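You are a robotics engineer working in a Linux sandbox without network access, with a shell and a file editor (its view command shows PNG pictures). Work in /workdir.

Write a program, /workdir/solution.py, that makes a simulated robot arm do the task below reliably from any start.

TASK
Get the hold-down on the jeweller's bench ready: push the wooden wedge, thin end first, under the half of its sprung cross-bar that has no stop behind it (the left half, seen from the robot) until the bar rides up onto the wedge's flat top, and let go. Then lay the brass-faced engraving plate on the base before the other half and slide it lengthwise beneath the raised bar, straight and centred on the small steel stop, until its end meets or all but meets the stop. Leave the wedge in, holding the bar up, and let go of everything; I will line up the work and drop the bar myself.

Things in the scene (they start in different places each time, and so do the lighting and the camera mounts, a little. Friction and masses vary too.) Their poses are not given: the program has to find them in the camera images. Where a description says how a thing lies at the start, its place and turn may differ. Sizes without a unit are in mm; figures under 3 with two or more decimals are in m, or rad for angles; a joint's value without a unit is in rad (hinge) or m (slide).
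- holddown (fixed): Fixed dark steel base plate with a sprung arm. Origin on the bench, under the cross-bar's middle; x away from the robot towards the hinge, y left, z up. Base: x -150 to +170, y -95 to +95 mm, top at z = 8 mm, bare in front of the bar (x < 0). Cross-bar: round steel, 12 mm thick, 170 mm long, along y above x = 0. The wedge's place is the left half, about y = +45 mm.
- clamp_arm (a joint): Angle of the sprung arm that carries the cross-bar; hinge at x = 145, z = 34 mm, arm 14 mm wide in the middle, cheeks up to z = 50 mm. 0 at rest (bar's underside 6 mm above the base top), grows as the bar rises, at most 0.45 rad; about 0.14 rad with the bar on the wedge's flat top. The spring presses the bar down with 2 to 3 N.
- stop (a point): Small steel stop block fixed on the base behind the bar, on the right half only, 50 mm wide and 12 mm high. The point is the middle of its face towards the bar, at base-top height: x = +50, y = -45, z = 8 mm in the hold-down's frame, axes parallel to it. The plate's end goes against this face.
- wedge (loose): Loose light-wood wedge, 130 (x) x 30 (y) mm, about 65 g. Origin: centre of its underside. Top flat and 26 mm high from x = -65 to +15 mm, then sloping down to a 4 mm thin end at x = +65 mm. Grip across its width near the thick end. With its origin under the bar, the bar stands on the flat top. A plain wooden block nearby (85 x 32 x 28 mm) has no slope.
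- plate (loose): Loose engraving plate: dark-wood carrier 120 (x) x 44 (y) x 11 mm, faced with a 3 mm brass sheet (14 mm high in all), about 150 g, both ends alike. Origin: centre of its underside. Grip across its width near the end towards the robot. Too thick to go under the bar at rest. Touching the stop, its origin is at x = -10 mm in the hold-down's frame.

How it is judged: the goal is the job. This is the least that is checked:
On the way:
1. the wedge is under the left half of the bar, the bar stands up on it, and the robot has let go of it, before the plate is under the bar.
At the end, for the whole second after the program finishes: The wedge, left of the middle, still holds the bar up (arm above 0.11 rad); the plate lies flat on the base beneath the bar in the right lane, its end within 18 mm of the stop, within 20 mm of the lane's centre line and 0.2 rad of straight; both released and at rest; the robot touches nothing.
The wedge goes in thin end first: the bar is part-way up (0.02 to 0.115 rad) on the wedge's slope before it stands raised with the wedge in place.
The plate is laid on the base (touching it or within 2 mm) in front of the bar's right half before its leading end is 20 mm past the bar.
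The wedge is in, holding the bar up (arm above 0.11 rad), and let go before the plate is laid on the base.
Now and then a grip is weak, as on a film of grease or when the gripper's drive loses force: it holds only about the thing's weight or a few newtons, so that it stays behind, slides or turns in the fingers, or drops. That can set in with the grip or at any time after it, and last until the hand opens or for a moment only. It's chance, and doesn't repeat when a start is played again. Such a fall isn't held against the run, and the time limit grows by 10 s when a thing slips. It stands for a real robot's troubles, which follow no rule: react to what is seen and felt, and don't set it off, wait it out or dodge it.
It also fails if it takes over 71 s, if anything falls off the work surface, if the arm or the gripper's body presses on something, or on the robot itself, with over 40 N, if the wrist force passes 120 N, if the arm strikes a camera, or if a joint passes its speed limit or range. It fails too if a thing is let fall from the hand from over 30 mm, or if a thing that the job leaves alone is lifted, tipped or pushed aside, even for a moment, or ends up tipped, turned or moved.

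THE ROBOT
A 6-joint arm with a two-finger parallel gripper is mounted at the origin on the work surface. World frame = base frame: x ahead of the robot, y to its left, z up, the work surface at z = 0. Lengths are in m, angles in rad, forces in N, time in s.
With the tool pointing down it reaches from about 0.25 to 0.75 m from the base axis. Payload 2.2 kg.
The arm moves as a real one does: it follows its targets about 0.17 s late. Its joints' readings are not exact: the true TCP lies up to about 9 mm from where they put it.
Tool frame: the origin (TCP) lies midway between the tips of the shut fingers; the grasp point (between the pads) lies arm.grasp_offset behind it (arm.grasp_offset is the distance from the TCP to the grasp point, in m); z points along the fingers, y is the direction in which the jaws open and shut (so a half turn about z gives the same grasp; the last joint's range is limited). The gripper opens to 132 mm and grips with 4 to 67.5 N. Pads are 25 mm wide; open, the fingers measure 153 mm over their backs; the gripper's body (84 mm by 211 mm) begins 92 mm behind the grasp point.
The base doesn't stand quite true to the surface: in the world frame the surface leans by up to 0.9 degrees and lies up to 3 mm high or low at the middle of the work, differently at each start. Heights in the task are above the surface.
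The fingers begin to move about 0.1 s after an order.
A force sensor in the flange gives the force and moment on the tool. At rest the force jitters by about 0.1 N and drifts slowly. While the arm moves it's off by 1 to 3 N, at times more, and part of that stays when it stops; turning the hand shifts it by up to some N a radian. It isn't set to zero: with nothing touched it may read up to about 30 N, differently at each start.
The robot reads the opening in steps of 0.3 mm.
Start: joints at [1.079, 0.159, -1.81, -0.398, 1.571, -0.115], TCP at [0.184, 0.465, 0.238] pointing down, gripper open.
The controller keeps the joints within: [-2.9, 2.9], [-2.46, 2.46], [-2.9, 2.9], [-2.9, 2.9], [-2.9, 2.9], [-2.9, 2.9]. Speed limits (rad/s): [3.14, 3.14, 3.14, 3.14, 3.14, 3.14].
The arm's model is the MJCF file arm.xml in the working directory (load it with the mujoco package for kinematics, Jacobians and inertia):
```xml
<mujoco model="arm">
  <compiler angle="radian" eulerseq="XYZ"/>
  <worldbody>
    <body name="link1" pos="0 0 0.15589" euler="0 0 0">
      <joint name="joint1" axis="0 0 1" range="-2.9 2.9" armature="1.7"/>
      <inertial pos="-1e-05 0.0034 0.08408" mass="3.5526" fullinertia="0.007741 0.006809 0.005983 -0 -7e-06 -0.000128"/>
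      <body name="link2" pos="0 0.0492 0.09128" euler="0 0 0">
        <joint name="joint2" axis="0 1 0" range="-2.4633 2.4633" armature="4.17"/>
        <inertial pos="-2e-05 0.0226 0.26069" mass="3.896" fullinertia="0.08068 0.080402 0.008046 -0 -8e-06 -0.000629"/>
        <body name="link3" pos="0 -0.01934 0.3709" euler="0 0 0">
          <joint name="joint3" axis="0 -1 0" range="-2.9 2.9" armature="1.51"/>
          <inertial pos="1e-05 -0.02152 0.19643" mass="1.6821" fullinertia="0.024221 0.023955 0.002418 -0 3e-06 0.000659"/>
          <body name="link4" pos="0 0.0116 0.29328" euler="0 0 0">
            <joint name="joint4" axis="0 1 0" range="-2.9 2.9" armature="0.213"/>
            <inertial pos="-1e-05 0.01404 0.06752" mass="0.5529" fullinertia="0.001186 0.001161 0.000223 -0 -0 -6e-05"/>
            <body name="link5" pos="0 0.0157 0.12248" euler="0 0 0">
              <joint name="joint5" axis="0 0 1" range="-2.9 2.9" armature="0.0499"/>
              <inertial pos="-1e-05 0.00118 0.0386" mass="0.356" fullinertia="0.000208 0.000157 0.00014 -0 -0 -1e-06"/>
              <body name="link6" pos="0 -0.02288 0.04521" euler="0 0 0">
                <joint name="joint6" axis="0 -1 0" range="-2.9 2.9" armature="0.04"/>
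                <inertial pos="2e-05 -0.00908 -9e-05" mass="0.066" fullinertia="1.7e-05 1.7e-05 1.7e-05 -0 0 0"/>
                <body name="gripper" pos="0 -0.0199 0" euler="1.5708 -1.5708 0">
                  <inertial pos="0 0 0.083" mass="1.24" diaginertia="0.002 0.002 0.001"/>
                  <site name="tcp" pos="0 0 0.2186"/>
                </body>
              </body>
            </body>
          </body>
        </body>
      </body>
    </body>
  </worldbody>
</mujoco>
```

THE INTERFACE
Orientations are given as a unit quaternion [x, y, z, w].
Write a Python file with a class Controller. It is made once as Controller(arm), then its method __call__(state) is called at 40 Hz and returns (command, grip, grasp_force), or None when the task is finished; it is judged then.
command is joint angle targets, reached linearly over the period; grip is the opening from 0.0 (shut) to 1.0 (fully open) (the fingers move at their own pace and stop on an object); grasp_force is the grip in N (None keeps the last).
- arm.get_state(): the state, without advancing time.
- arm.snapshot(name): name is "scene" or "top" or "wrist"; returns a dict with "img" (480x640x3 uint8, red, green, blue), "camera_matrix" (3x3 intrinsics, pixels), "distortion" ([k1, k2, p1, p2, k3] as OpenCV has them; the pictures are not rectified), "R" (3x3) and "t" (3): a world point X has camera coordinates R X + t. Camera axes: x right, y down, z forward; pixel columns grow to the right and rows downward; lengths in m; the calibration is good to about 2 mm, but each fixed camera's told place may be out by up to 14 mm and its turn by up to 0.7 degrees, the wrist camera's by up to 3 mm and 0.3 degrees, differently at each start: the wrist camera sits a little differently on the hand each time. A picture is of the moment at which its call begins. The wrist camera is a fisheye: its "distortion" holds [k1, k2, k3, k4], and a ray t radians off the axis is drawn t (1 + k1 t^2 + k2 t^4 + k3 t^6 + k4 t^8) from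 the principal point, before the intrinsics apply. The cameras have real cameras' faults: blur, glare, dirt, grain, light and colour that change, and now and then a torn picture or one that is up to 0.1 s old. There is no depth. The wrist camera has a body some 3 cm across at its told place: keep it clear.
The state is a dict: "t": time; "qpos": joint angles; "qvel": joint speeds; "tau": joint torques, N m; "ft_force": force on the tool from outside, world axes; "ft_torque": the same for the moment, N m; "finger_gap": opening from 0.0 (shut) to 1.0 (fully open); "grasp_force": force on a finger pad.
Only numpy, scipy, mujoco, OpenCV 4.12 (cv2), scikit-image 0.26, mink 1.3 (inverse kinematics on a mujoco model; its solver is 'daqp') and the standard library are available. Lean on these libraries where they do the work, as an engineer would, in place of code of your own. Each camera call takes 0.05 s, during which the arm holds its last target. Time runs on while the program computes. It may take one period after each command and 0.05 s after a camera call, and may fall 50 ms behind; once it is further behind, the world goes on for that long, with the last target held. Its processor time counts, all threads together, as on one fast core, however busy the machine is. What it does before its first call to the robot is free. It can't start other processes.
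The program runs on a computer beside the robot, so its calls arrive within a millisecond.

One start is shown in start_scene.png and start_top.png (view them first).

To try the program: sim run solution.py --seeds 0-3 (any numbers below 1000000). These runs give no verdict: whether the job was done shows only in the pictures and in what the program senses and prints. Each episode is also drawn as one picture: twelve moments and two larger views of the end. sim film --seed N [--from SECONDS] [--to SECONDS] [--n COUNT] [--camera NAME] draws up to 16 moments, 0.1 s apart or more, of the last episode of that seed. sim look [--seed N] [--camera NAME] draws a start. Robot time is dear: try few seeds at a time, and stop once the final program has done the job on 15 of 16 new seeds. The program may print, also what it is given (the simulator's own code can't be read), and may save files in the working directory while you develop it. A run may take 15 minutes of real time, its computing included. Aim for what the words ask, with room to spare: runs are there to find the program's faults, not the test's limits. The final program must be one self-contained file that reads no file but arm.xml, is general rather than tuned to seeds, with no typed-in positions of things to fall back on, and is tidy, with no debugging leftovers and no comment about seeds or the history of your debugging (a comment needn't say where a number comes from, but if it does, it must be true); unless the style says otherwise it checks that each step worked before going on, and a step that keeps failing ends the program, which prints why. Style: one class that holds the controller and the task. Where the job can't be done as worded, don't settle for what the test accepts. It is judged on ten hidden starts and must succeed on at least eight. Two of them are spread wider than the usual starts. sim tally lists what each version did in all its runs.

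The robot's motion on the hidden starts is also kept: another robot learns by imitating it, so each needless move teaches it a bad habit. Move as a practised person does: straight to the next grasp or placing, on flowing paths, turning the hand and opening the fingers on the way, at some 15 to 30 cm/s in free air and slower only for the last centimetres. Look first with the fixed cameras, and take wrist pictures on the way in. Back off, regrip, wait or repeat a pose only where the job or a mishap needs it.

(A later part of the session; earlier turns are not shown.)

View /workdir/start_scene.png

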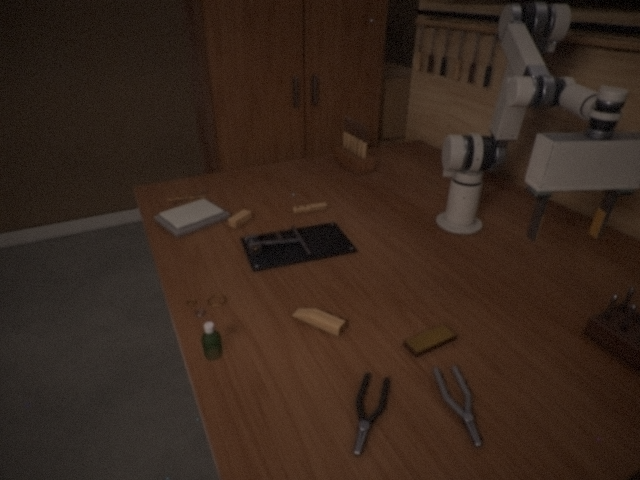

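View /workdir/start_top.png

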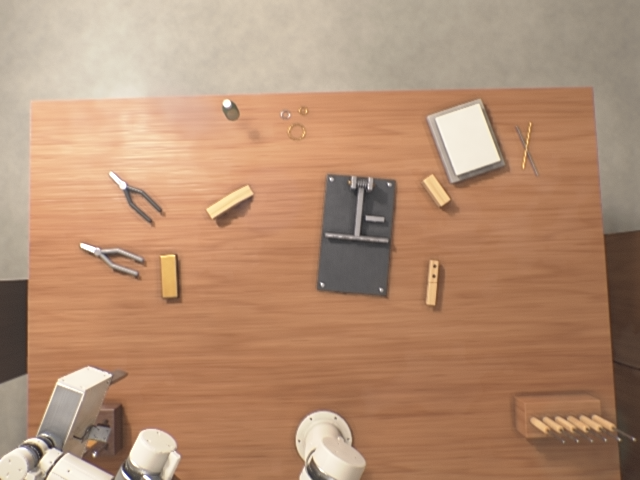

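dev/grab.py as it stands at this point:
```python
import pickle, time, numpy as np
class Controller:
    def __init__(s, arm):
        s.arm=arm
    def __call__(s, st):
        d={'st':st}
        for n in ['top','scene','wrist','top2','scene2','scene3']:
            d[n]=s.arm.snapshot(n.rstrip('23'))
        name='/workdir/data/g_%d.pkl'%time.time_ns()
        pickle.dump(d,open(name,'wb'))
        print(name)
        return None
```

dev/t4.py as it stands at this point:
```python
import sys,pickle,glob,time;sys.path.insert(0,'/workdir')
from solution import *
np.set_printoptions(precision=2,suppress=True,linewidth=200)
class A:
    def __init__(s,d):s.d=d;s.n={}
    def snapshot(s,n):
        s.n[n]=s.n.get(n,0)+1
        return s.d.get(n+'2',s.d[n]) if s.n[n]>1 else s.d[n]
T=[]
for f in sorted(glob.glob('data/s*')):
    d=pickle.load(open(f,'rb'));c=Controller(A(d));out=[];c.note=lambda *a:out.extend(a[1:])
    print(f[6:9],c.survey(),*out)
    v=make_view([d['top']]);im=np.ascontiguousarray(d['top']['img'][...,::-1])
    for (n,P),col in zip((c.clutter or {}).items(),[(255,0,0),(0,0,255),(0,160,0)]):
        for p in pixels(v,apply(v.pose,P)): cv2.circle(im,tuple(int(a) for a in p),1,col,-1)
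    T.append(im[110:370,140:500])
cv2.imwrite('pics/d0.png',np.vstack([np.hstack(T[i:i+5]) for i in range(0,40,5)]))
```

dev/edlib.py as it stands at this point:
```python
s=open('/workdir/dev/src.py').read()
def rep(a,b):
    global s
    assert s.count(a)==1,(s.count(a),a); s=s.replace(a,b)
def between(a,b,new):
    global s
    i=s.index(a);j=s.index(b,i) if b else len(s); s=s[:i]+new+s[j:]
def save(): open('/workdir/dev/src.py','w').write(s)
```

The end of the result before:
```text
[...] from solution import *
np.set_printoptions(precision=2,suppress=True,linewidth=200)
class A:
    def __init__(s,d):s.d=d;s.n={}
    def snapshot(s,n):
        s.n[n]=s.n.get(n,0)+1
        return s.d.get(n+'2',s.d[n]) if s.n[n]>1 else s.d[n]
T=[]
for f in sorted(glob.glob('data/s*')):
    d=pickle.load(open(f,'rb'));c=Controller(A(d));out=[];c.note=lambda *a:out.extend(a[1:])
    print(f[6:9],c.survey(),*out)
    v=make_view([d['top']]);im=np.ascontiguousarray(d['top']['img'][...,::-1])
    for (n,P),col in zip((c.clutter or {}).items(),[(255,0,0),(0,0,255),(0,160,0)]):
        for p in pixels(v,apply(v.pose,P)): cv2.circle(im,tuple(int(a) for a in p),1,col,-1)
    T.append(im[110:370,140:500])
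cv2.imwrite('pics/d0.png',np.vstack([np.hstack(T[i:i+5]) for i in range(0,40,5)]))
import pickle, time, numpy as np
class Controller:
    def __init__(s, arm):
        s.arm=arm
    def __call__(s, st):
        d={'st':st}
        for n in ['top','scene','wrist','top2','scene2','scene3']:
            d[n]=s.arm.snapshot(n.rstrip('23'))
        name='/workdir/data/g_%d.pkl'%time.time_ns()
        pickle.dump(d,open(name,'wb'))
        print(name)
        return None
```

```bash
cd /workdir && sim run dev/grab.py --seeds 100-159 > logs/grab.txt 2>&1; awk '/^seed [0-9]+:/{s=$2+0} /data\/g_/{printf "mv %s /workdir/data/s%03d.pkl\n",$1,s}' logs/grab.txt | sh; ls data | wc -l; tail -3 logs/grab.txt
cat > dev/t4.py <<'EOF'
import sys,pickle,glob,time;sys.path.insert(0,'/workdir/dev')
from src import *
np.set_printoptions(precision=2,suppress=True,linewidth=200)
class A:
    def __init__(s,d):s.d=d;s.n={}
    def snapshot(s,n):
        s.n[n]=s.n.get(n,0)+1
        return s.d.get(n+'2',s.d[n]) if s.n[n]>1 else s.d[n]
T=[];R={}
for f in sorted(glob.glob('data/s*')):
    d=pickle.load(open(f,'rb'));c=Controller(A(d));out=[];c.note=lambda *a:out.extend(a[1:])
    r=c.survey();print(f[6:9],r,*out);R[int(f[6:9])]=(c.poses,c.holddown)
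    v=make_view([d['top']]);im=np.ascontiguousarray(d['top']['img'][...,::-1])
    for th,col in ((WEDGE,(255,0,0)),(PLATE,(0,0,255))):
        if th.name in c.poses:
            P=pixels(v,apply(v.pose@c.poses[th.name],np.array([[-.085,0,.02],[-.065,0,.02],[.065,0,0],[.1,0,0]]))).astype(int)
            cv2.line(im,P[0],P[1],col,2);cv2.arrowedLine(im,P[2],P[3],col,2,tipLength=.5)
    im=im[90:370,140:520].copy();cv2.putText(im,f[6:9],(3,18),0,.6,(255,255,255),2);T.append(im)
for k,(a,b) in enumerate(((0,20),(20,40),(40,70),(70,100))):
    cv2.imwrite('pics/d%d.png'%k,np.vstack([np.hstack(T[i:i+5]) for i in range(a,b,5)]))
pickle.dump(R,open('logs/survey.pkl','wb'))
EOF
python dev/t4.py | tail -60
```

```text
100
  printed:
    /workdir/data/g_1799215457250705241.pkl
60 run
100 None wedge [1.02 0.84 0.64 0.62] [ 0.53  0.21  0.    1.29 -0.  ] plate [0.8  0.51 0.5  0.48] [ 0.64 -0.31  0.    2.63 -0.  ]
101 None wedge [0.92 0.79 0.59 0.59] [ 0.63  0.26  0.    2.44 -0.  ] plate [0.84 0.49 0.48 0.46] [ 0.46  0.28  0.    0.03 -0.  ]
102 None wedge [0.86 0.76 0.7  0.7 ] [ 0.61 -0.21  0.   -1.36 -0.  ] plate [0.91 0.53 0.5  0.48] [ 0.59  0.26  0.   -0.07 -0.  ]
103 None wedge [1.09 0.9  0.71 0.69] [ 0.57 -0.28  0.    0.9  -0.  ] plate [0.81 0.51 0.48 0.46] [ 0.36 -0.27  0.    0.11 -0.  ]
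104 None wedge [0.88 0.8  0.7  0.69] [ 0.47  0.27  0.   -1.45 -0.  ] plate [0.81 0.55 0.48 0.47] [ 0.56 -0.3   0.    2.95 -0.  ]
105 None wedge [1.01 0.86 0.67 0.63] [ 0.46  0.29  0.    0.88 -0.  ] plate [0.82 0.51 0.47 0.44] [ 0.58 -0.32  0.    0.1  -0.  ]
106 None wedge [0.88 0.76 0.64 0.6 ] [ 0.57 -0.33  0.    2.75 -0.  ] plate [0.78 0.44 0.44 0.41] [ 0.51 -0.22  0.    2.83 -0.  ]
107 None wedge [0.98 0.89 0.7  0.69] [ 0.61  0.16  0.   -2.52 -0.  ] plate [0.87 0.54 0.52 0.5 ] [ 0.46  0.17  0.    2.57 -0.  ]
108 None wedge [0.72 0.58 0.49 0.48] [ 0.39 -0.37  0.   -1.56 -0.  ] plate [0.74 0.45 0.41 0.37] [ 0.59 -0.2   0.    0.52 -0.  ]
109 None wedge [1.01 0.86 0.68 0.64] [ 0.61  0.19  0.   -0.04 -0.  ] plate [0.7  0.53 0.49 0.44] [ 0.54 -0.2   0.   -0.04 -0.  ]
110 None wedge [0.8  0.68 0.55 0.55] [ 0.53  0.18  0.    2.12 -0.  ] plate [0.71 0.5  0.42 0.4 ] [ 0.62 -0.18  0.    2.91 -0.  ]
111 None wedge [0.93 0.76 0.72 0.64] [ 0.47 -0.39  0.   -2.29 -0.  ] plate [0.87 0.53 0.46 0.45] [ 0.43  0.32  0.    0.02 -0.  ]
112 None wedge [0.94 0.78 0.63 0.62] [ 0.39 -0.37  0.    0.99 -0.  ] plate [0.77 0.52 0.52 0.44] [ 0.65 -0.26  0.    0.18 -0.  ]
113 None wedge [0.87 0.73 0.67 0.6 ] [ 0.61 -0.35  0.   -1.   -0.  ] plate [0.75 0.54 0.54 0.47] [ 0.46 -0.29  0.    0.34 -0.  ]
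114 None wedge [1.04 0.86 0.69 0.62] [ 0.62 -0.34  0.    1.28 -0.  ] plate [0.77 0.51 0.47 0.43] [ 0.4   0.24  0.    2.54 -0.  ]
115 None wedge [0.61 0.6  0.54 0.53] [ 0.72 -0.46  0.    1.87 -0.  ] plate [0.66 0.48 0.43 0.42] [ 0.61 -0.22  0.    2.68 -0.  ]
116 None wedge [0.65 0.6  0.58 0.57] [ 0.58  0.35  0.    0.19 -0.  ] plate [0.73 0.48 0.45 0.43] [ 0.34  0.37  0.    2.93 -0.  ]
117 None wedge [0.82 0.69 0.63 0.63] [ 0.58 -0.22  0.   -2.74 -0.  ] plate [0.8  0.53 0.49 0.47] [ 0.58  0.34  0.    2.87 -0.  ]
118 None wedge [0.92 0.82 0.61 0.61] [ 0.61 -0.19  0.    2.65 -0.  ] plate [0.81 0.51 0.47 0.44] [ 0.55  0.31  0.    0.1  -0.  ]
119 None wedge [0.93 0.8  0.66 0.64] [ 0.46  0.31  0.    3.07 -0.  ] plate [0.77 0.54 0.51 0.48] [ 0.51 -0.14  0.    0.59 -0.  ]
120 None wedge [0.87 0.71 0.64 0.63] [ 0.55 -0.34  0.   -1.75 -0.  ] plate [0.8  0.49 0.48 0.45] [ 0.55  0.29  0.    0.14 -0.  ]
121 None wedge [0.85 0.71 0.64 0.61] [ 0.35 -0.32  0.   -3.08 -0.  ] plate [0.74 0.51 0.43 0.41] [ 0.64  0.22  0.    3.01 -0.  ]
122 None wedge [0.69 0.61 0.49 0.49] [ 0.38  0.25  0.   -1.42 -0.  ] plate [0.65 0.48 0.37 0.36] [ 0.5  -0.22  0.    0.52 -0.  ]
123 None wedge [0.85 0.69 0.55 0.54] [ 0.66  0.18  0.    0.21 -0.  ] plate [0.57 0.4  0.36 0.35] [ 0.4  -0.37  0.    2.34 -0.  ]
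124 None wedge [0.89 0.72 0.61 0.54] [ 0.52  0.29  0.    2.18 -0.  ] plate [0.71 0.49 0.47 0.43] [ 0.55 -0.34  0.    2.91 -0.  ]
125 None wedge [0.64 0.59 0.52 0.47] [ 0.46  0.34  0.   -1.98 -0.  ] plate [0.73 0.45 0.4  0.38] [ 0.63  0.27  0.    0.04 -0.  ]
126 None wedge [0.96 0.78 0.66 0.64] [ 0.53  0.34  0.    1.25 -0.  ] plate [0.82 0.49 0.49 0.48] [ 0.37 -0.29  0.    2.55 -0.  ]
127 None wedge [0.89 0.76 0.64 0.63] [ 0.43 -0.23  0.    2.4  -0.  ] plate [0.79 0.49 0.45 0.43] [ 0.59  0.33  0.    2.97 -0.  ]
128 None wedge [0.81 0.7  0.59 0.58] [ 0.53  0.39  0.    2.97 -0.  ] plate [0.71 0.46 0.45 0.44] [ 0.58 -0.32  0.    2.99 -0.  ]
129 None wedge [1.   0.83 0.66 0.64] [ 0.58  0.23  0.   -2.99 -0.  ] plate [0.75 0.63 0.47 0.43] [ 0.66 -0.27  0.    0.18 -0.  ]
130 None wedge [0.81 0.69 0.63 0.62] [ 0.57 -0.34  0.   -0.33 -0.  ] plate [0.72 0.5  0.5  0.43] [ 0.39 -0.28  0.    3.04 -0.  ]
131 None wedge [1.02 0.84 0.69 0.6 ] [ 0.6   0.2   0.    1.42 -0.  ] plate [0.78 0.55 0.48 0.4 ] [ 0.5  -0.27  0.    0.29 -0.  ]
132 None wedge [0.99 0.83 0.65 0.64] [ 0.42  0.26  0.    0.16 -0.  ] plate [0.79 0.53 0.47 0.47] [ 0.66 -0.24  0.    0.46 -0.  ]
133 None wedge [1.04 0.82 0.64 0.62] [ 0.55 -0.22  0.    1.36 -0.  ] plate [0.84 0.6  0.46 0.42] [ 0.61  0.24  0.    0.3  -0.  ]
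134 None wedge [0.89 0.74 0.64 0.56] [ 0.52 -0.33  0.    1.81 -0.  ] plate [0.86 0.48 0.45 0.43] [ 0.34  0.28  0.    0.08 -0.  ]
135 None wedge [0.93 0.8  0.65 0.64] [ 0.51  0.28  0.   -1.77 -0.  ] plate [0.75 0.52 0.51 0.46] [ 0.31 -0.37  0.    2.27 -0.  ]
136 None wedge [1.   0.82 0.64 0.61] [ 0.45  0.34  0.    0.11 -0.  ] plate [0.81 0.5  0.46 0.45] [ 0.57  0.24  0.    0.04 -0.  ]
137 None wedge [0.85 0.66 0.6  0.58] [ 0.39  0.41  0.    1.59 -0.  ] plate [0.77 0.53 0.48 0.46] [ 0.52  0.17  0.    0.44 -0.  ]
138 None wedge [0.95 0.82 0.7  0.66] [ 0.64 -0.18  0.   -2.08 -0.  ] plate [0.79 0.6  0.51 0.48] [ 0.49 -0.3   0.    2.89 -0.  ]
139 None wedge [0.92 0.77 0.64 0.63] [ 0.52  0.39  0.   -2.93 -0.  ] plate [0.63 0.48 0.45 0.41] [ 0.6  -0.33  0.    2.84 -0.  ]
140 None wedge [1.   0.87 0.72 0.71] [ 0.51 -0.28  0.    2.84 -0.  ] plate [0.75 0.59 0.47 0.43] [ 0.35  0.41  0.    0.58 -0.  ]
141 None wedge [0.87 0.75 0.58 0.54] [ 0.62 -0.23  0.   -2.24 -0.  ] plate [0.77 0.57 0.42 0.41] [ 0.33  0.31  0.    2.85 -0.  ]
142 None wedge [0.92 0.72 0.59 0.59] [ 0.32  0.41  0.    0.17 -0.  ] plate [0.76 0.43 0.42 0.41] [ 0.58  0.22  0.    0.53 -0.  ]
143 None wedge [0.83 0.69 0.61 0.56] [ 0.65  0.27  0.    1.72 -0.  ] plate [0.73 0.44 0.41 0.38] [ 0.34  0.29  0.    0.07 -0.  ]
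144 None wedge [0.6  0.56 0.56 0.54] [ 0.71 -0.46  0.   -1.25 -0.  ] plate [0.72 0.42 0.4  0.38] [ 0.58 -0.22  0.    0.27 -0.  ]
145 None wedge [0.87 0.79 0.69 0.69] [ 0.41 -0.18  0.    2.52 -0.  ] plate [0.9  0.53 0.5  0.43] [ 0.5   0.37  0.    0.05 -0.  ]
146 None wedge [0.96 0.76 0.66 0.59] [ 0.6   0.28  0.    1.73 -0.  ] plate [0.71 0.48 0.44 0.41] [ 0.61 -0.31  0.    2.75 -0.  ]
147 None wedge [0.91 0.76 0.71 0.71] [ 0.51  0.21  0.   -2.79 -0.  ] plate [0.85 0.49 0.47 0.46] [ 0.61  0.29  0.    2.65 -0.  ]
148 None wedge [0.87 0.79 0.74 0.69] [ 0.51  0.19  0.   -1.74 -0.  ] plate [0.93 0.51 0.49 0.47] [ 0.65  0.28  0.    0.16 -0.  ]
149 None wedge [0.88 0.69 0.69 0.67] [ 0.36  0.37  0.   -1.29 -0.  ] plate [0.87 0.54 0.5  0.44] [ 0.58  0.37  0.    2.69 -0.  ]
150 None wedge [0.84 0.73 0.6  0.53] [ 0.53 -0.17  0.    2.45 -0.  ] plate [0.74 0.52 0.47 0.37] [ 0.63  0.22  0.    0.37 -0.  ]
151 None wedge [0.75 0.69 0.54 0.53] [ 0.64 -0.15  0.   -2.34 -0.  ] plate [0.81 0.65 0.47 0.45] [ 0.34  0.25  0.    0.01 -0.  ]
152 None wedge [0.89 0.76 0.74 0.66] [ 0.63 -0.18  0.   -2.54 -0.  ] plate [0.92 0.52 0.46 0.46] [ 0.33  0.32  0.    0.04 -0.  ]
153 None wedge [0.93 0.76 0.64 0.61] [ 0.39 -0.4   0.    2.08 -0.  ] plate [0.71 0.51 0.42 0.4 ] [ 0.57 -0.38  0.    2.62 -0.  ]
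154 None wedge [0.81 0.69 0.63 0.62] [ 0.53 -0.21  0.   -0.38 -0.  ] plate [0.8  0.49 0.45 0.42] [ 0.36  0.35  0.    0.21 -0.  ]
155 None wedge [0.99 0.89 0.69 0.68] [ 0.37 -0.36  0.    2.55 -0.  ] plate [0.85 0.5  0.49 0.45] [ 0.58  0.21  0.    0.11 -0.  ]
156 None wedge [0.74 0.66 0.59 0.58] [ 0.55  0.26  0.   -1.68 -0.  ] plate [0.67 0.47 0.44 0.43] [ 0.58 -0.23  0.    2.77 -0.  ]
157 None wedge [0.91 0.76 0.66 0.63] [ 0.54 -0.27  0.    0.99 -0.  ] plate [0.79 0.52 0.49 0.46] [ 0.68 -0.21  0.    0.01 -0.  ]
158 None wedge [0.87 0.65 0.51 0.5 ] [ 0.68  0.19  0.    0.06 -0.  ] plate [0.69 0.46 0.45 0.44] [ 0.58 -0.17  0.    3.02 -0.  ]
159 None wedge [0.99 0.87 0.65 0.63] [ 0.41 -0.25  0.    1.23 -0.  ] plate [0.79 0.6  0.52 0.51] [ 0.58 -0.37  0.    2.36 -0.  ]
```

View /workdir/pics/d2.png

View /workdir/pics/d3.png

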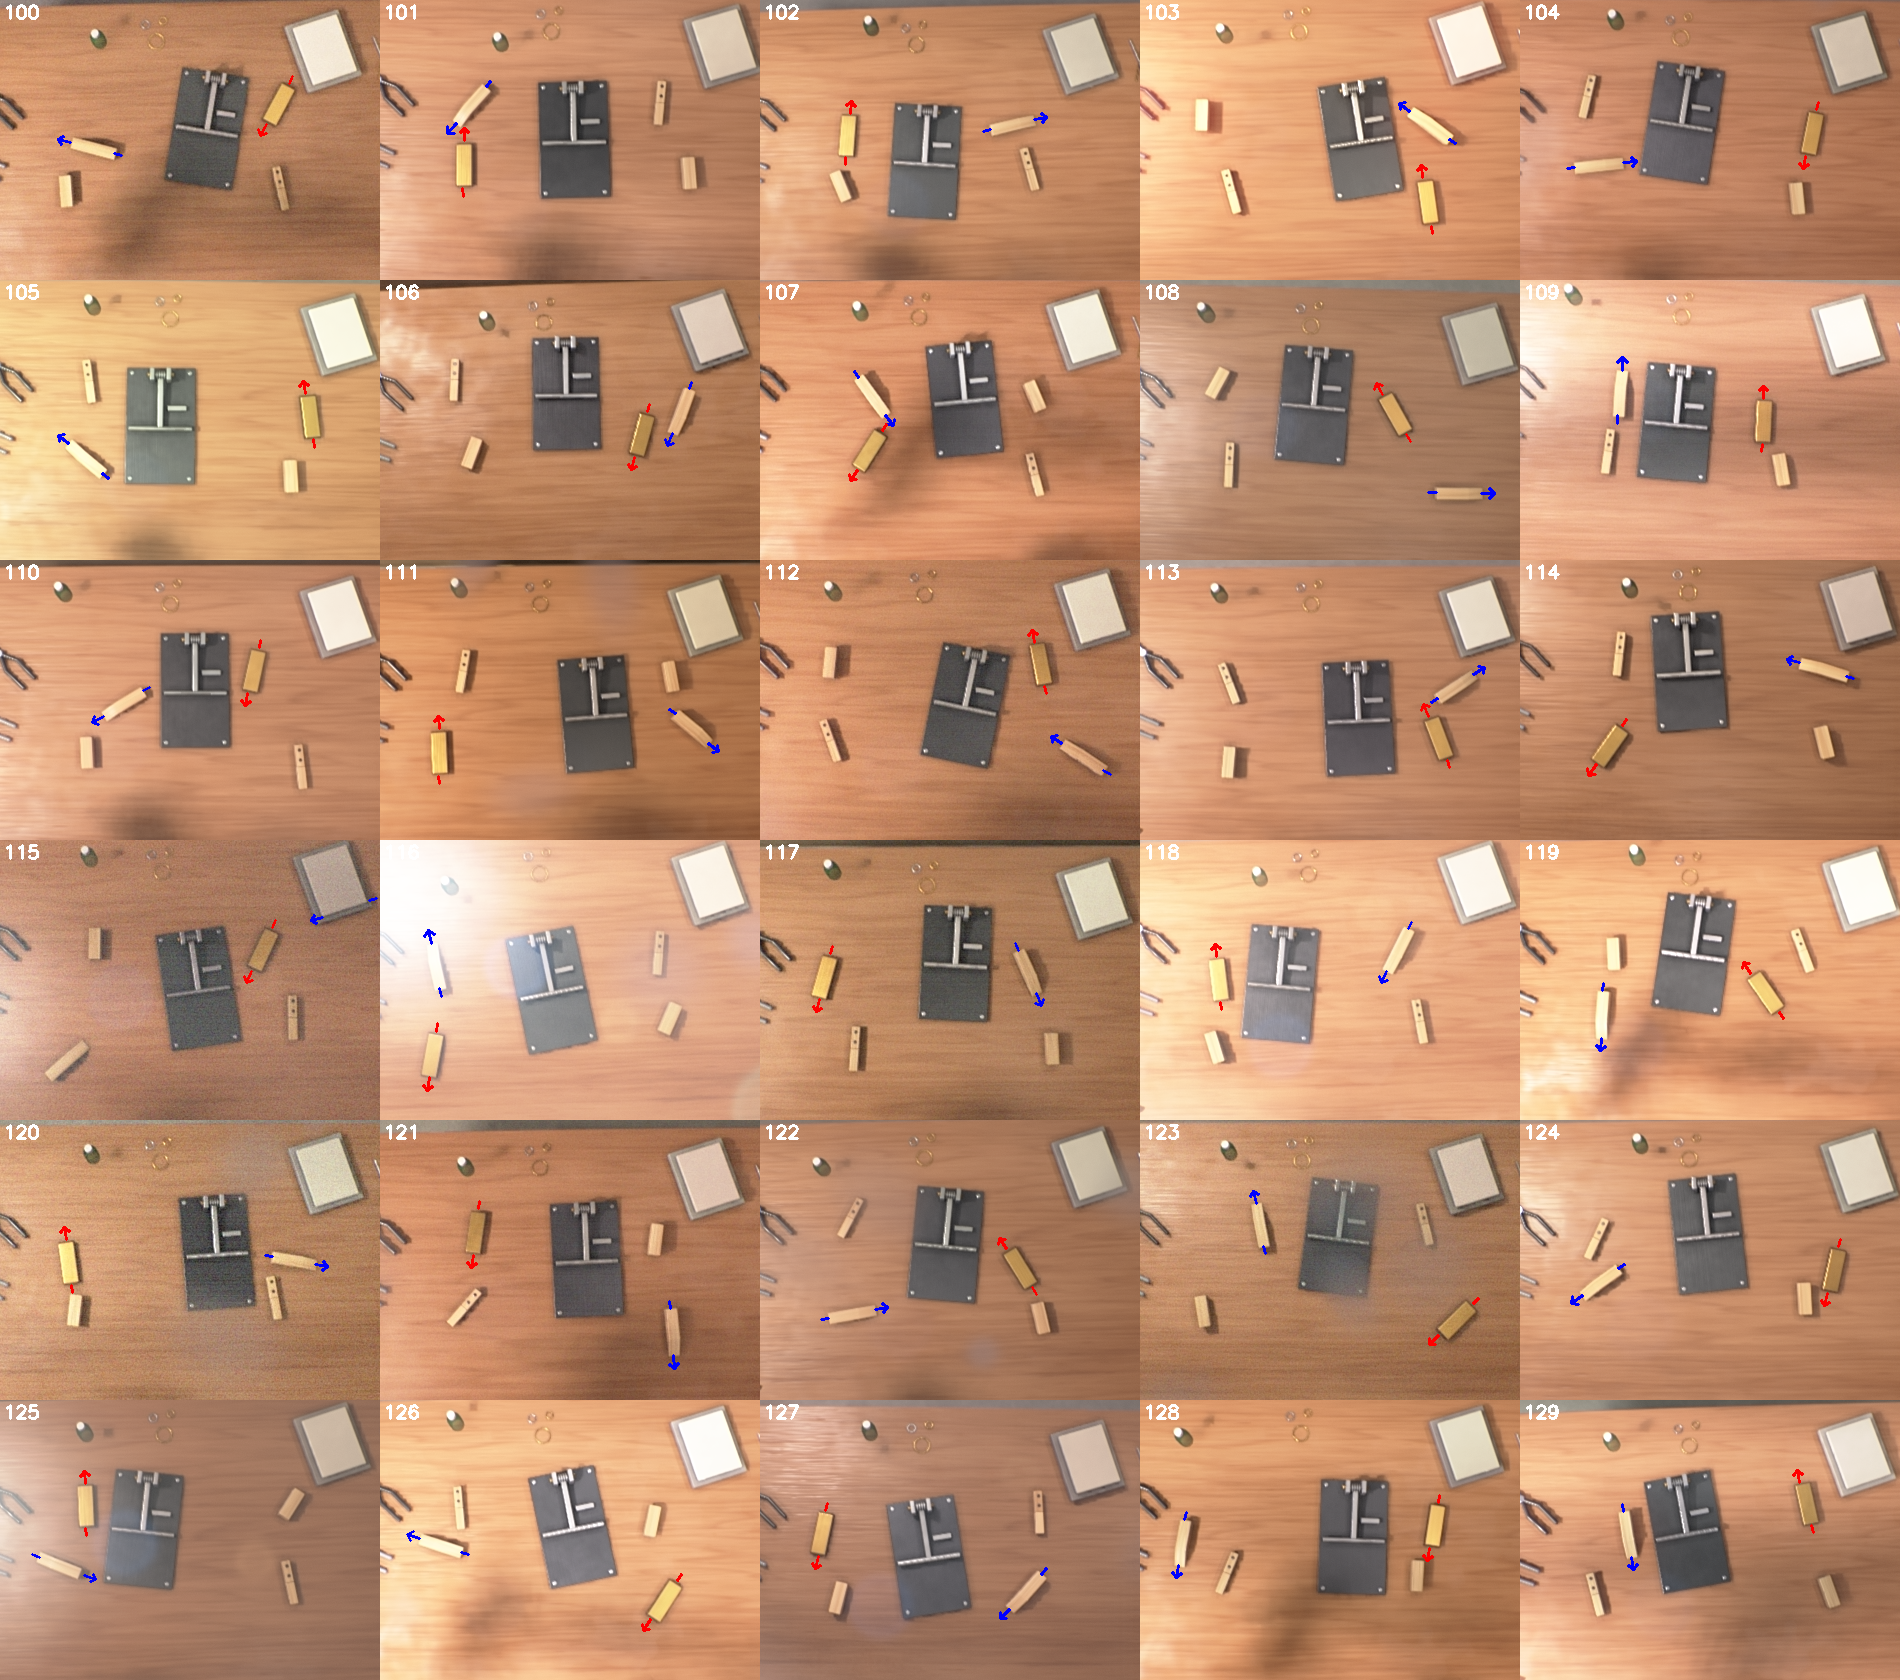

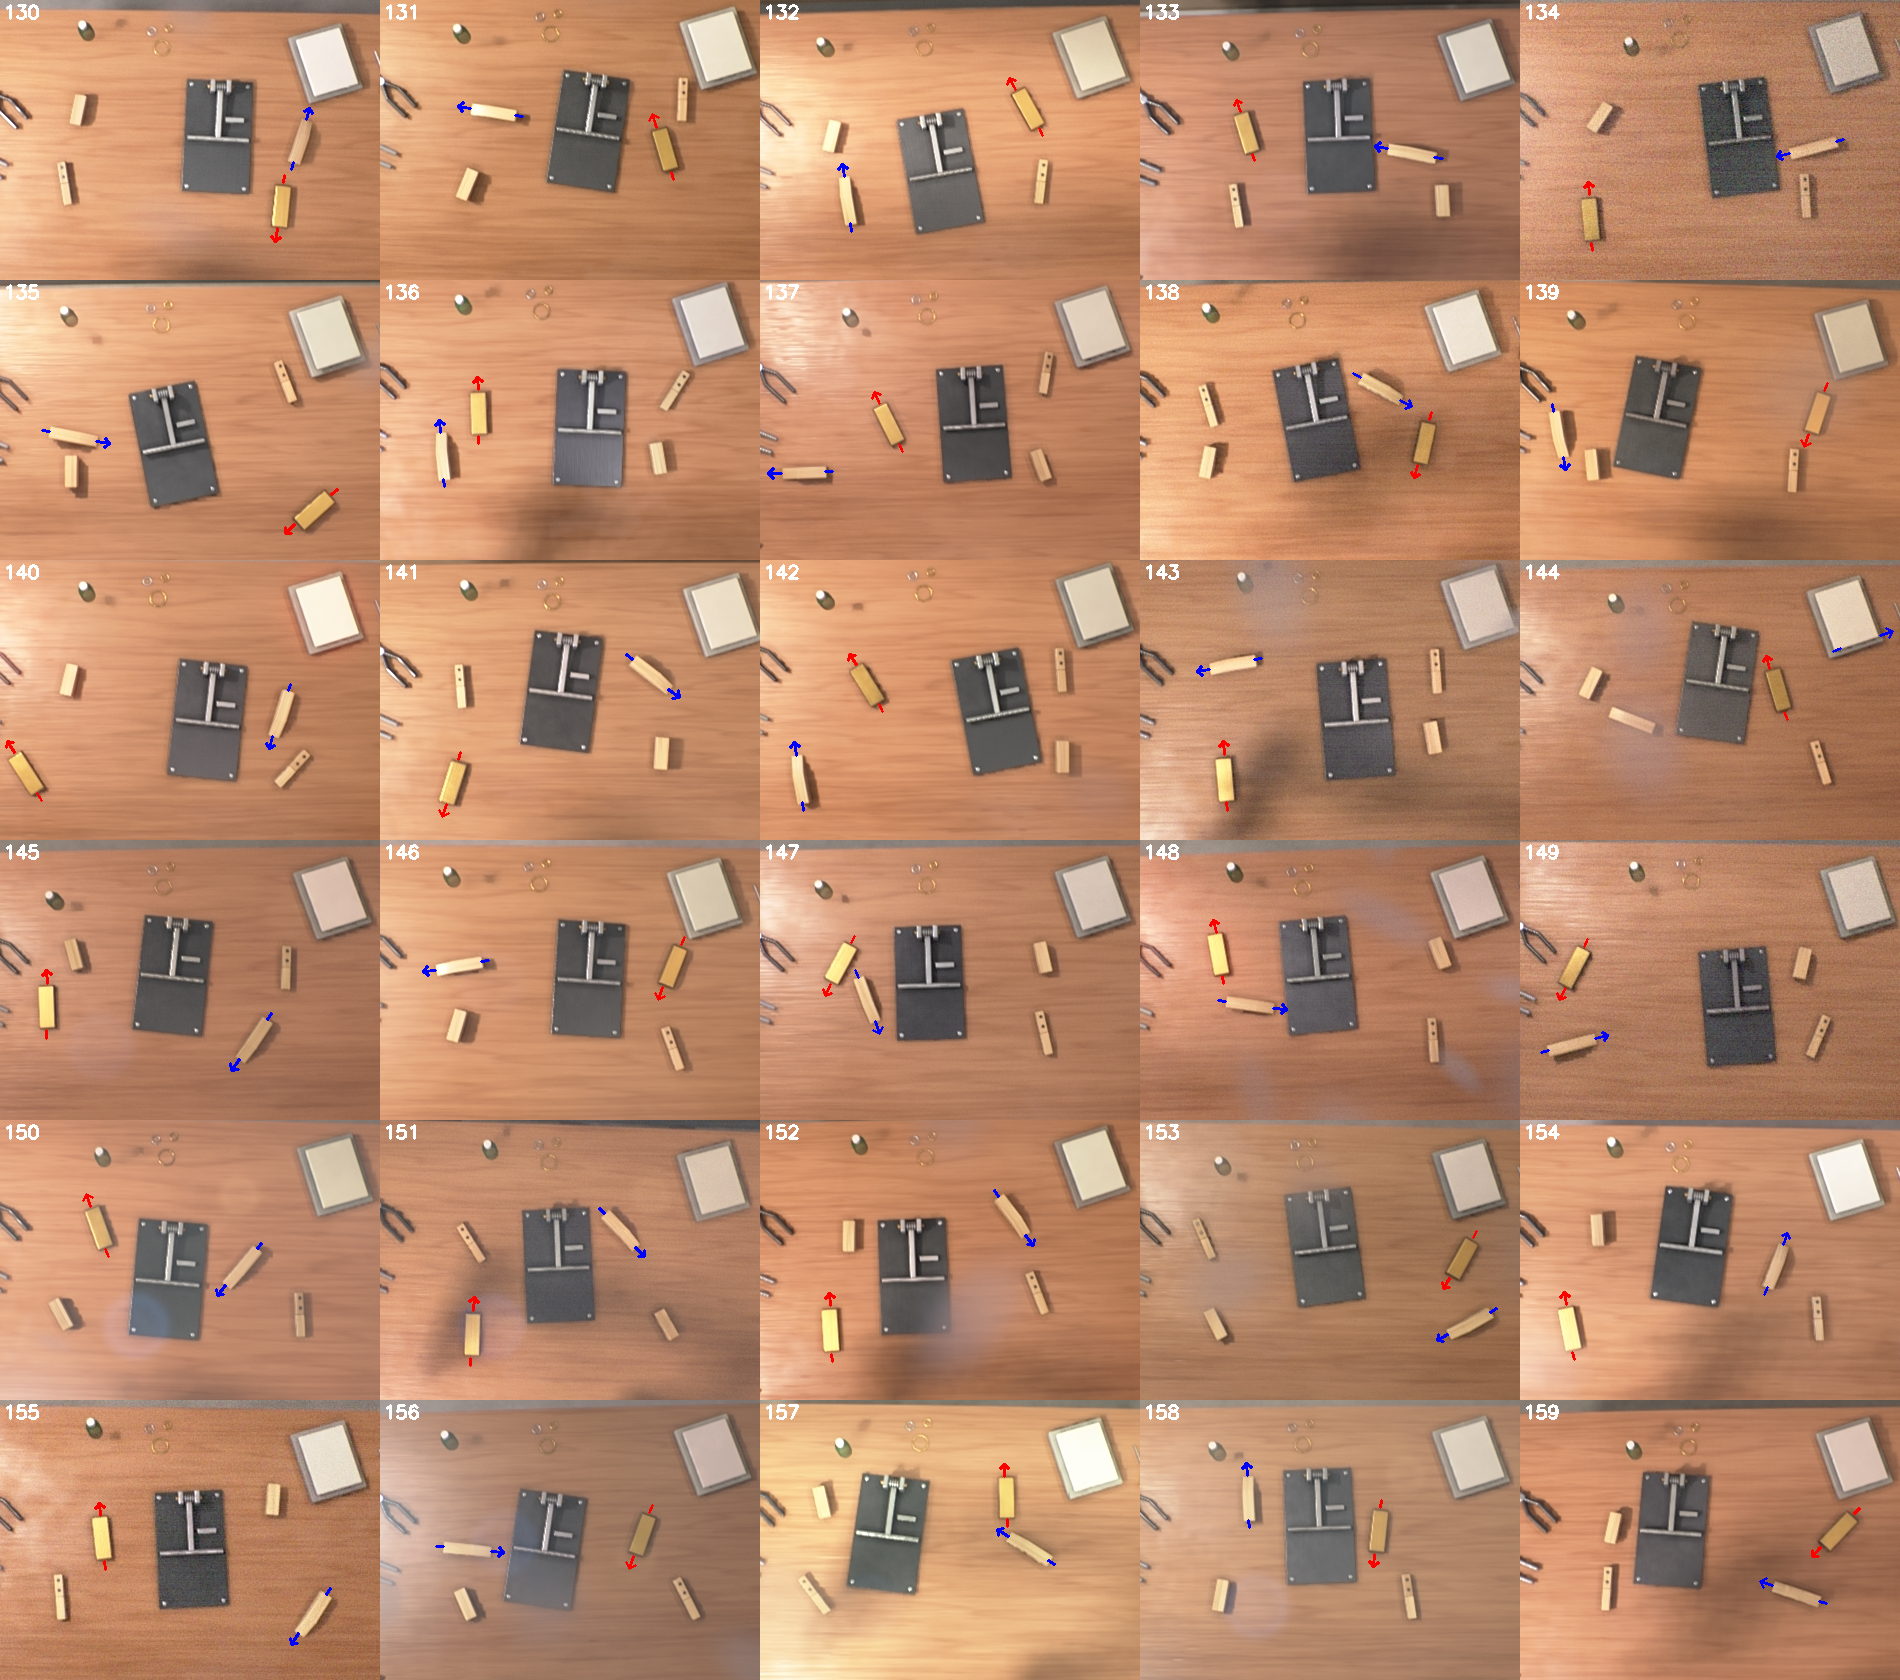

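```bash
cd /workdir && cp logs/survey.pkl logs/survey_old.pkl; cat > dev/t11.py <<'EOF'
import sys,pickle,glob,time;sys.path.insert(0,'/workdir/dev')
from src import *
np.set_printoptions(precision=2,suppress=True,linewidth=200)
T=[]
for s in map(int,sys.argv[1:]):
    d=pickle.load(open('data/s%03d.pkl'%s,'rb'))
    top,scene=(make_view([d[n],d.get(n+'2',d[n])]) for n in('top','scene'))
    grid = lattice(np.arange(0.12, 0.88, 4 * MM), np.arange(-0.62, 0.62, 4 * MM), 15 * MM)
    plan = plan_view(top, grid);bright, green, _ = cv2.split(plan)
    rough, = rectangles(green - bright, grid, 0.32, 0.19, np.arange(-0.9, 0.91, 0.06), 1)
    H, score = fit_lying(top, [BASE], rough @ frame(-10 * MM), 12 * MM, 0.06, lever=0.15)
    H2,s2=fit_lying(scene, [BASE], H, 60 * MM, 0);print(s,score,s2,relative(H,H2)*1000)
    scene.pose = scene.pose @ H2 @ np.linalg.inv(H)
    c=Controller(None);c.holddown=H;off=~c.over_base(grid,8*MM);F=[]
    for r in candidates(WEDGE, standing_out(plan @ WEDGE.hue) * off, grid, 8):
        p,a=fit_lying(top,WEDGE.far_shape,r,12*MM,.12);q,b=fit_lying(scene,WEDGE.far_shape,p,9*MM,0)
        F.append((a+b,a,b,p,q))
    F.sort(key=lambda e:-e[0]);ims=[np.ascontiguousarray(cv2.resize(d[n]['img'][...,::-1],None,fx=1.5,fy=1.5)) for n in('top','scene')]
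    for _,a,b,p,q in F[:7]:
        print('   %.2f %.2f'%(a,b),coordinates(p),relative(p,q)[:2]*1000)
        for v,im,P in zip((top,scene),ims,(p,q)):
            for u in pixels(v,apply(v.pose@P,outline(v,WEDGE.far_shape,P)[0].reshape(-1,3)))[::2]: cv2.circle(im,tuple(int(1.5*x) for x in u),0,(255,0,0),-1)
    T.append(np.hstack(ims)[100:620])
cv2.imwrite('pics/d0.png',np.vstack(T))
EOF
python dev/t11.py 115 144 125 116
```

View /workdir/pics/d0.png

```text
115 1.169399 1.0328696 [  3.65 -33.38   0.    -0.    -0.  ]
   0.58 0.64 [ 0.72 -0.46  0.    1.87 -0.  ] [ 9.26 -3.65]
   0.57 0.64 [ 0.71 -0.43  0.    1.87 -0.  ] [-12.92  -3.53]
   0.45 0.62 [ 0.74 -0.37  0.    0.36 -0.  ] [ 12.27 -10.04]
   0.55 0.52 [ 0.71 -0.43  0.   -1.27 -0.  ] [11.49  0.92]
   0.50 0.55 [ 0.42 -0.29  0.   -3.13 -0.  ] [ 6.14 12.92]
   0.54 0.49 [ 0.72 -0.46  0.   -1.25 -0.  ] [-12.92   0.92]
   0.50 0.51 [ 0.42 -0.29  0.   -0.08 -0.  ] [ -6.92 -12.27]
144 1.1264155 0.8764448 [26.62 26.78  0.    0.   -0.  ]
   0.57 0.64 [ 0.71 -0.46  0.   -1.25 -0.  ] [ 3.82 12.14]
   0.64 0.48 [ 0.71 -0.45  0.    1.86 -0.  ] [12.92 -8.96]
   0.57 0.55 [ 0.62  0.29  0.   -0.4  -0.  ] [ 9.   -8.35]
   0.54 0.54 [ 0.37 -0.33  0.   -2.82 -0.  ] [-2.93 -6.81]
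   0.59 0.45 [ 0.62  0.29  0.    2.66 -0.  ] [-5.19 10.15]
   0.65 0.37 [ 0.59 -0.22  0.   -2.87 -0.  ] [12.92 -2.84]
   0.69 0.33 [ 0.59 -0.22  0.    0.26 -0.  ] [0.98 1.8 ]
125 1.0793161 0.9875451 [  1.66 -13.38   0.    -0.    -0.  ]
   0.59 0.70 [ 0.46  0.34  0.   -1.98 -0.  ] [11.19  0.  ]
   0.55 0.63 [ 0.46  0.33  0.    1.19 -0.  ] [12.92  0.  ]
   0.38 0.67 [ 0.72 -0.47  0.    1.93 -0.  ] [12.92 -4.04]
   0.44 0.49 [ 0.72 -0.47  0.   -1.22 -0.  ] [-12.92   0.92]
   0.30 0.57 [ 0.73 -0.39  0.    0.79 -0.  ] [  6.65 -12.92]
   0.26 0.59 [ 0.72 -0.38  0.   -2.53 -0.  ] [7.96 8.19]
   0.38 0.39 [ 0.64  0.27  0.   -0.17 -0.  ] [8.19 7.04]
116 1.1157442 0.96128017 [ -9.22 -23.78   0.    -0.    -0.  ]
   0.46 0.83 [ 0.58  0.35  0.    0.19 -0.  ] [2.74 5.35]
   0.58 0.62 [ 0.34  0.37  0.    2.94 -0.  ] [ 3.16 -7.04]
   0.49 0.67 [ 0.7  -0.42  0.    1.84 -0.  ] [ -6.04 -12.92]
   0.56 0.58 [ 0.44 -0.29  0.   -0.46 -0.  ] [-1.24  3.92]
   0.53 0.58 [ 0.33  0.37  0.   -0.17 -0.  ] [-4.46  7.04]
   0.47 0.54 [ 0.7  -0.42  0.   -1.29 -0.  ] [4.92 9.92]
   0.53 0.49 [ 0.44 -0.29  0.    2.73 -0.  ] [ 1.24 -0.92]
```

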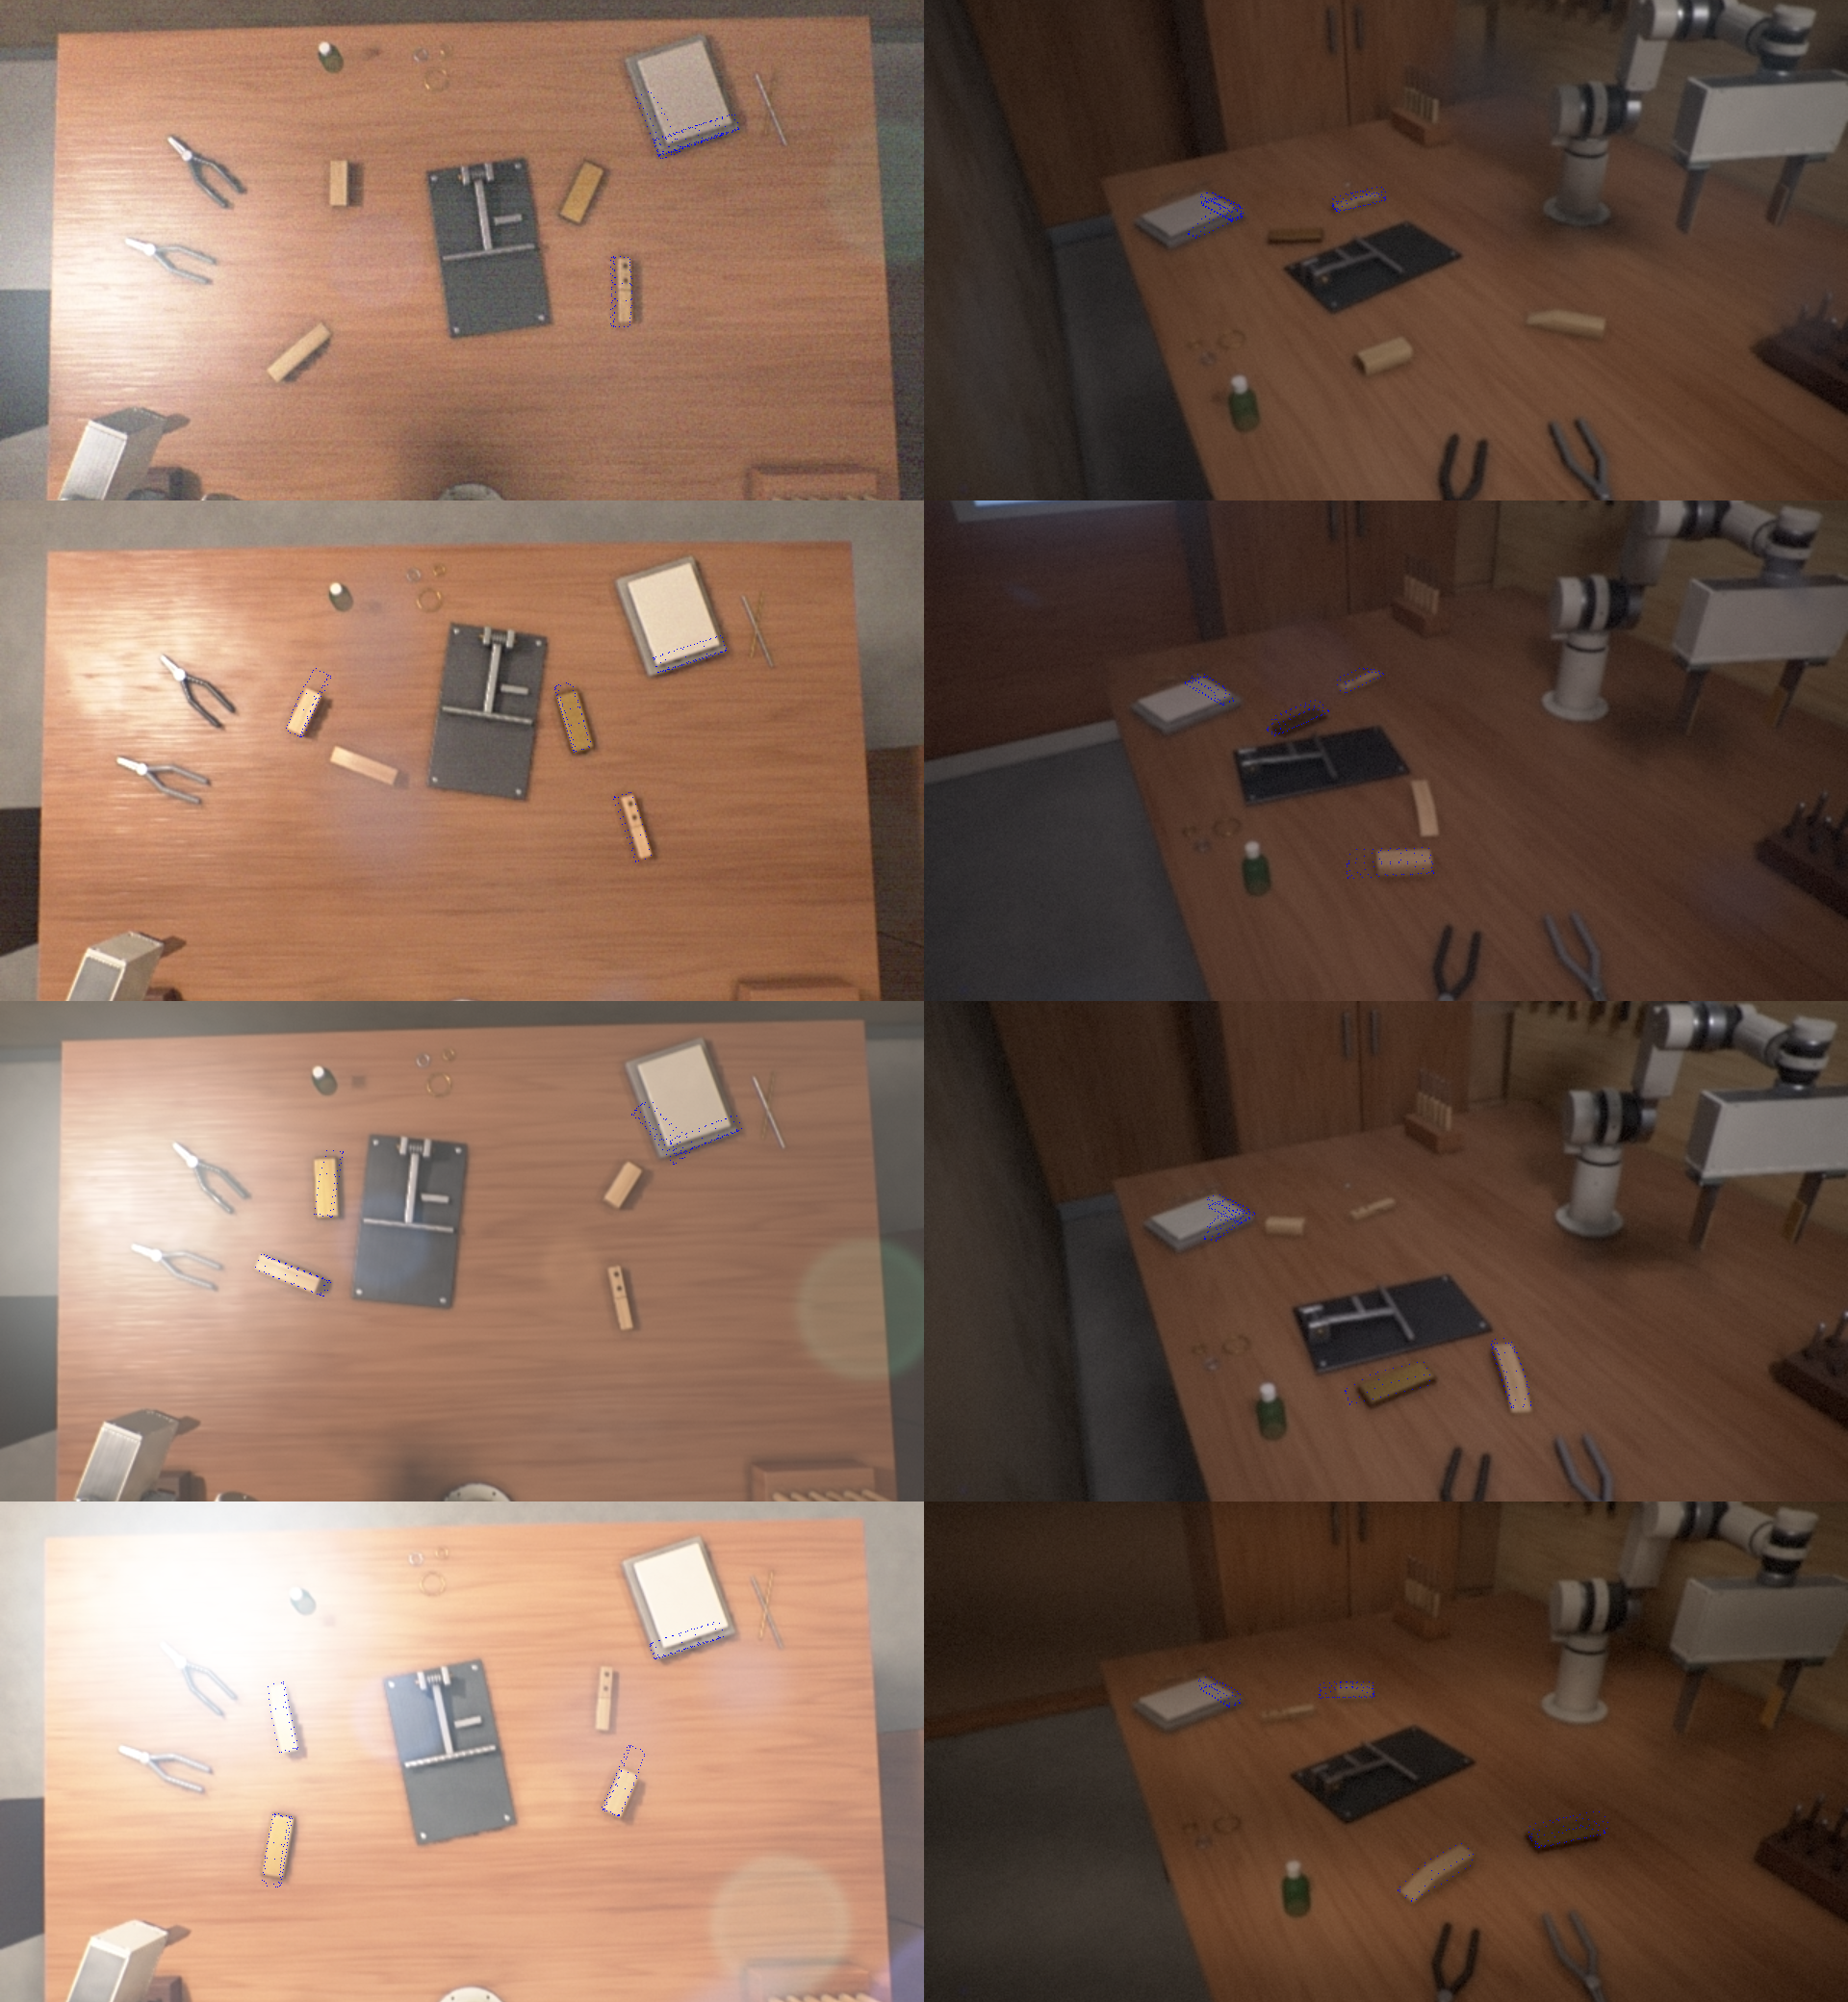

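```bash
cd /workdir && cat > dev/t12.py <<'EOF'
import sys,pickle,glob,time;sys.path.insert(0,'/workdir/dev')
from src import *
np.set_printoptions(precision=2,suppress=True,linewidth=200)
R=pickle.load(open('logs/survey_old.pkl','rb'))
grid = lattice(np.arange(0.12, 0.88, 4 * MM), np.arange(-0.62, 0.62, 4 * MM), 15 * MM)
D={}
for s in R:
    d=pickle.load(open('data/s%03d.pkl'%s,'rb'))
    top,scene=(make_view([d[n],d.get(n+'2',d[n])]) for n in('top','scene'))
    H=R[s][1];scene.pose = scene.pose @ fit_lying(scene, [BASE], H, 60 * MM, 0)[0] @ np.linalg.inv(H)
    c=Controller(None);c.holddown=H;off=~c.over_base(grid,8*MM)
    W=R[s][0]['wedge']
    if s in(115,144):
        px={115:(299,352),144:(364,265)}[s];px=np.array(px)*1920/1848/1.5+[0,100/1.5]
        g=grid.reshape(-1,3);p=g[np.linalg.norm(pixels(top,apply(top.pose,g))-px,axis=1).argmin()]
        F=[fit_lying(top,WEDGE.far_shape,frame(p[0],p[1],0,y),12*MM,.12) for y in np.arange(0,6.28,.2)]
        F=[(a,fit_lying(scene,WEDGE.far_shape,p,15*MM,0)[1],p) for p,a in F];a,b,W=max(F,key=lambda e:e[0]+e[1]);print(s,a,b,coordinates(W))
    D[s]=(top,scene,off,W,R[s][0]['plate'],H)
pickle.dump({s:v[3:] for s,v in D.items()},open('logs/truth.pkl','wb'))
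print('radius',np.sort([np.hypot(*v[k][:2,3]) for v in D.values() for k in(3,4)])[[0,1,2,-3,-2,-1]])
rad=np.hypot(grid[...,0],grid[...,1])
for th,k,hues in((WEDGE,3,[(0,1,0),(.3,1,0),(.6,1,0),(1,1,0),(.5,1,.5),(1,1,1),(1,.5,0)]),(PLATE,4,[(0,.5,1),(0,1,1)])):
  for hue in hues:
    for lim in(9,.82):
        ranks={}
        for s,v in D.items():
            L=standing_out(plan_view(v[0],grid)@np.float32(hue))*v[2]*(rad<lim)
            C=rectangles(L,grid,th.length,th.width,np.arange(18)*np.pi/18,20)
            e=[abs(relative(v[k],p)) for p in C]
            ranks[s]=next((i for i,x in enumerate(e) if x[0]<.02 and x[1]<.012 and abs(np.sin(x[3]))<.2),99)
        print(th.name,hue,lim,sorted(((r,s) for s,r in ranks.items()),reverse=True)[:7])
EOF
python dev/t12.py
```

```text
115 0.68483526 0.7849004 [ 0.32  0.31  0.   -0.86 -0.  ]
144 0.7826203 0.9177089 [ 0.5   0.18  0.    1.19 -0.  ]
radius [0.42 0.43 0.43 0.72 0.72 0.72]
wedge (0, 1, 0) 9 [(9, 115), (8, 144), (6, 116), (3, 157), (3, 150), (3, 145), (3, 13)]
wedge (0, 1, 0) 0.82 [(7, 144), (5, 116), (3, 157), (3, 150), (3, 145), (3, 115), (3, 108)]
wedge (0.3, 1, 0) 9 [(4, 144), (4, 116), (2, 155), (2, 145), (2, 130), (2, 115), (2, 18)]
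wedge (0.3, 1, 0) 0.82 [(5, 116), (4, 144), (2, 155), (2, 145), (2, 130), (2, 115), (2, 18)]
wedge (0.6, 1, 0) 9 [(3, 144), (3, 116), (2, 145), (2, 18), (1, 159), (1, 156), (1, 155)]
wedge (0.6, 1, 0) 0.82 [(3, 144), (3, 116), (2, 145), (2, 18), (1, 159), (1, 156), (1, 155)]
wedge (1, 1, 0) 9 [(3, 144), (3, 116), (2, 18), (1, 159), (1, 156), (1, 155), (1, 141)]
wedge (1, 1, 0) 0.82 [(3, 144), (3, 116), (2, 18), (1, 159), (1, 156), (1, 155), (1, 141)]
wedge (0.5, 1, 0.5) 9 [(3, 144), (3, 116), (2, 155), (2, 145), (2, 18), (1, 159), (1, 156)]
wedge (0.5, 1, 0.5) 0.82 [(3, 144), (3, 116), (2, 155), (2, 145), (2, 18), (1, 159), (1, 156)]
wedge (1, 1, 1) 9 [(3, 144), (3, 116), (3, 18), (1, 159), (1, 156), (1, 155), (1, 145)]
wedge (1, 1, 1) 0.82 [(3, 144), (3, 116), (3, 18), (1, 159), (1, 156), (1, 155), (1, 145)]
wedge (1, 0.5, 0) 9 [(3, 116), (2, 156), (2, 144), (2, 18), (1, 155), (1, 148), (1, 125)]
wedge (1, 0.5, 0) 0.82 [(3, 116), (2, 156), (2, 144), (2, 18), (1, 155), (1, 148), (1, 125)]
plate (0, 0.5, 1) 9 [(5, 39), (2, 139), (1, 109), (0, 159), (0, 158), (0, 157), (0, 156)]
plate (0, 0.5, 1) 0.82 [(3, 39), (2, 139), (1, 109), (0, 159), (0, 158), (0, 157), (0, 156)]
plate (0, 1, 1) 9 [(17, 39), (5, 139), (2, 38), (2, 31), (1, 146), (1, 138), (1, 131)]
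plate (0, 1, 1) 0.82 [(10, 39), (4, 139), (2, 38), (2, 31), (1, 146), (1, 138), (1, 131)]
```

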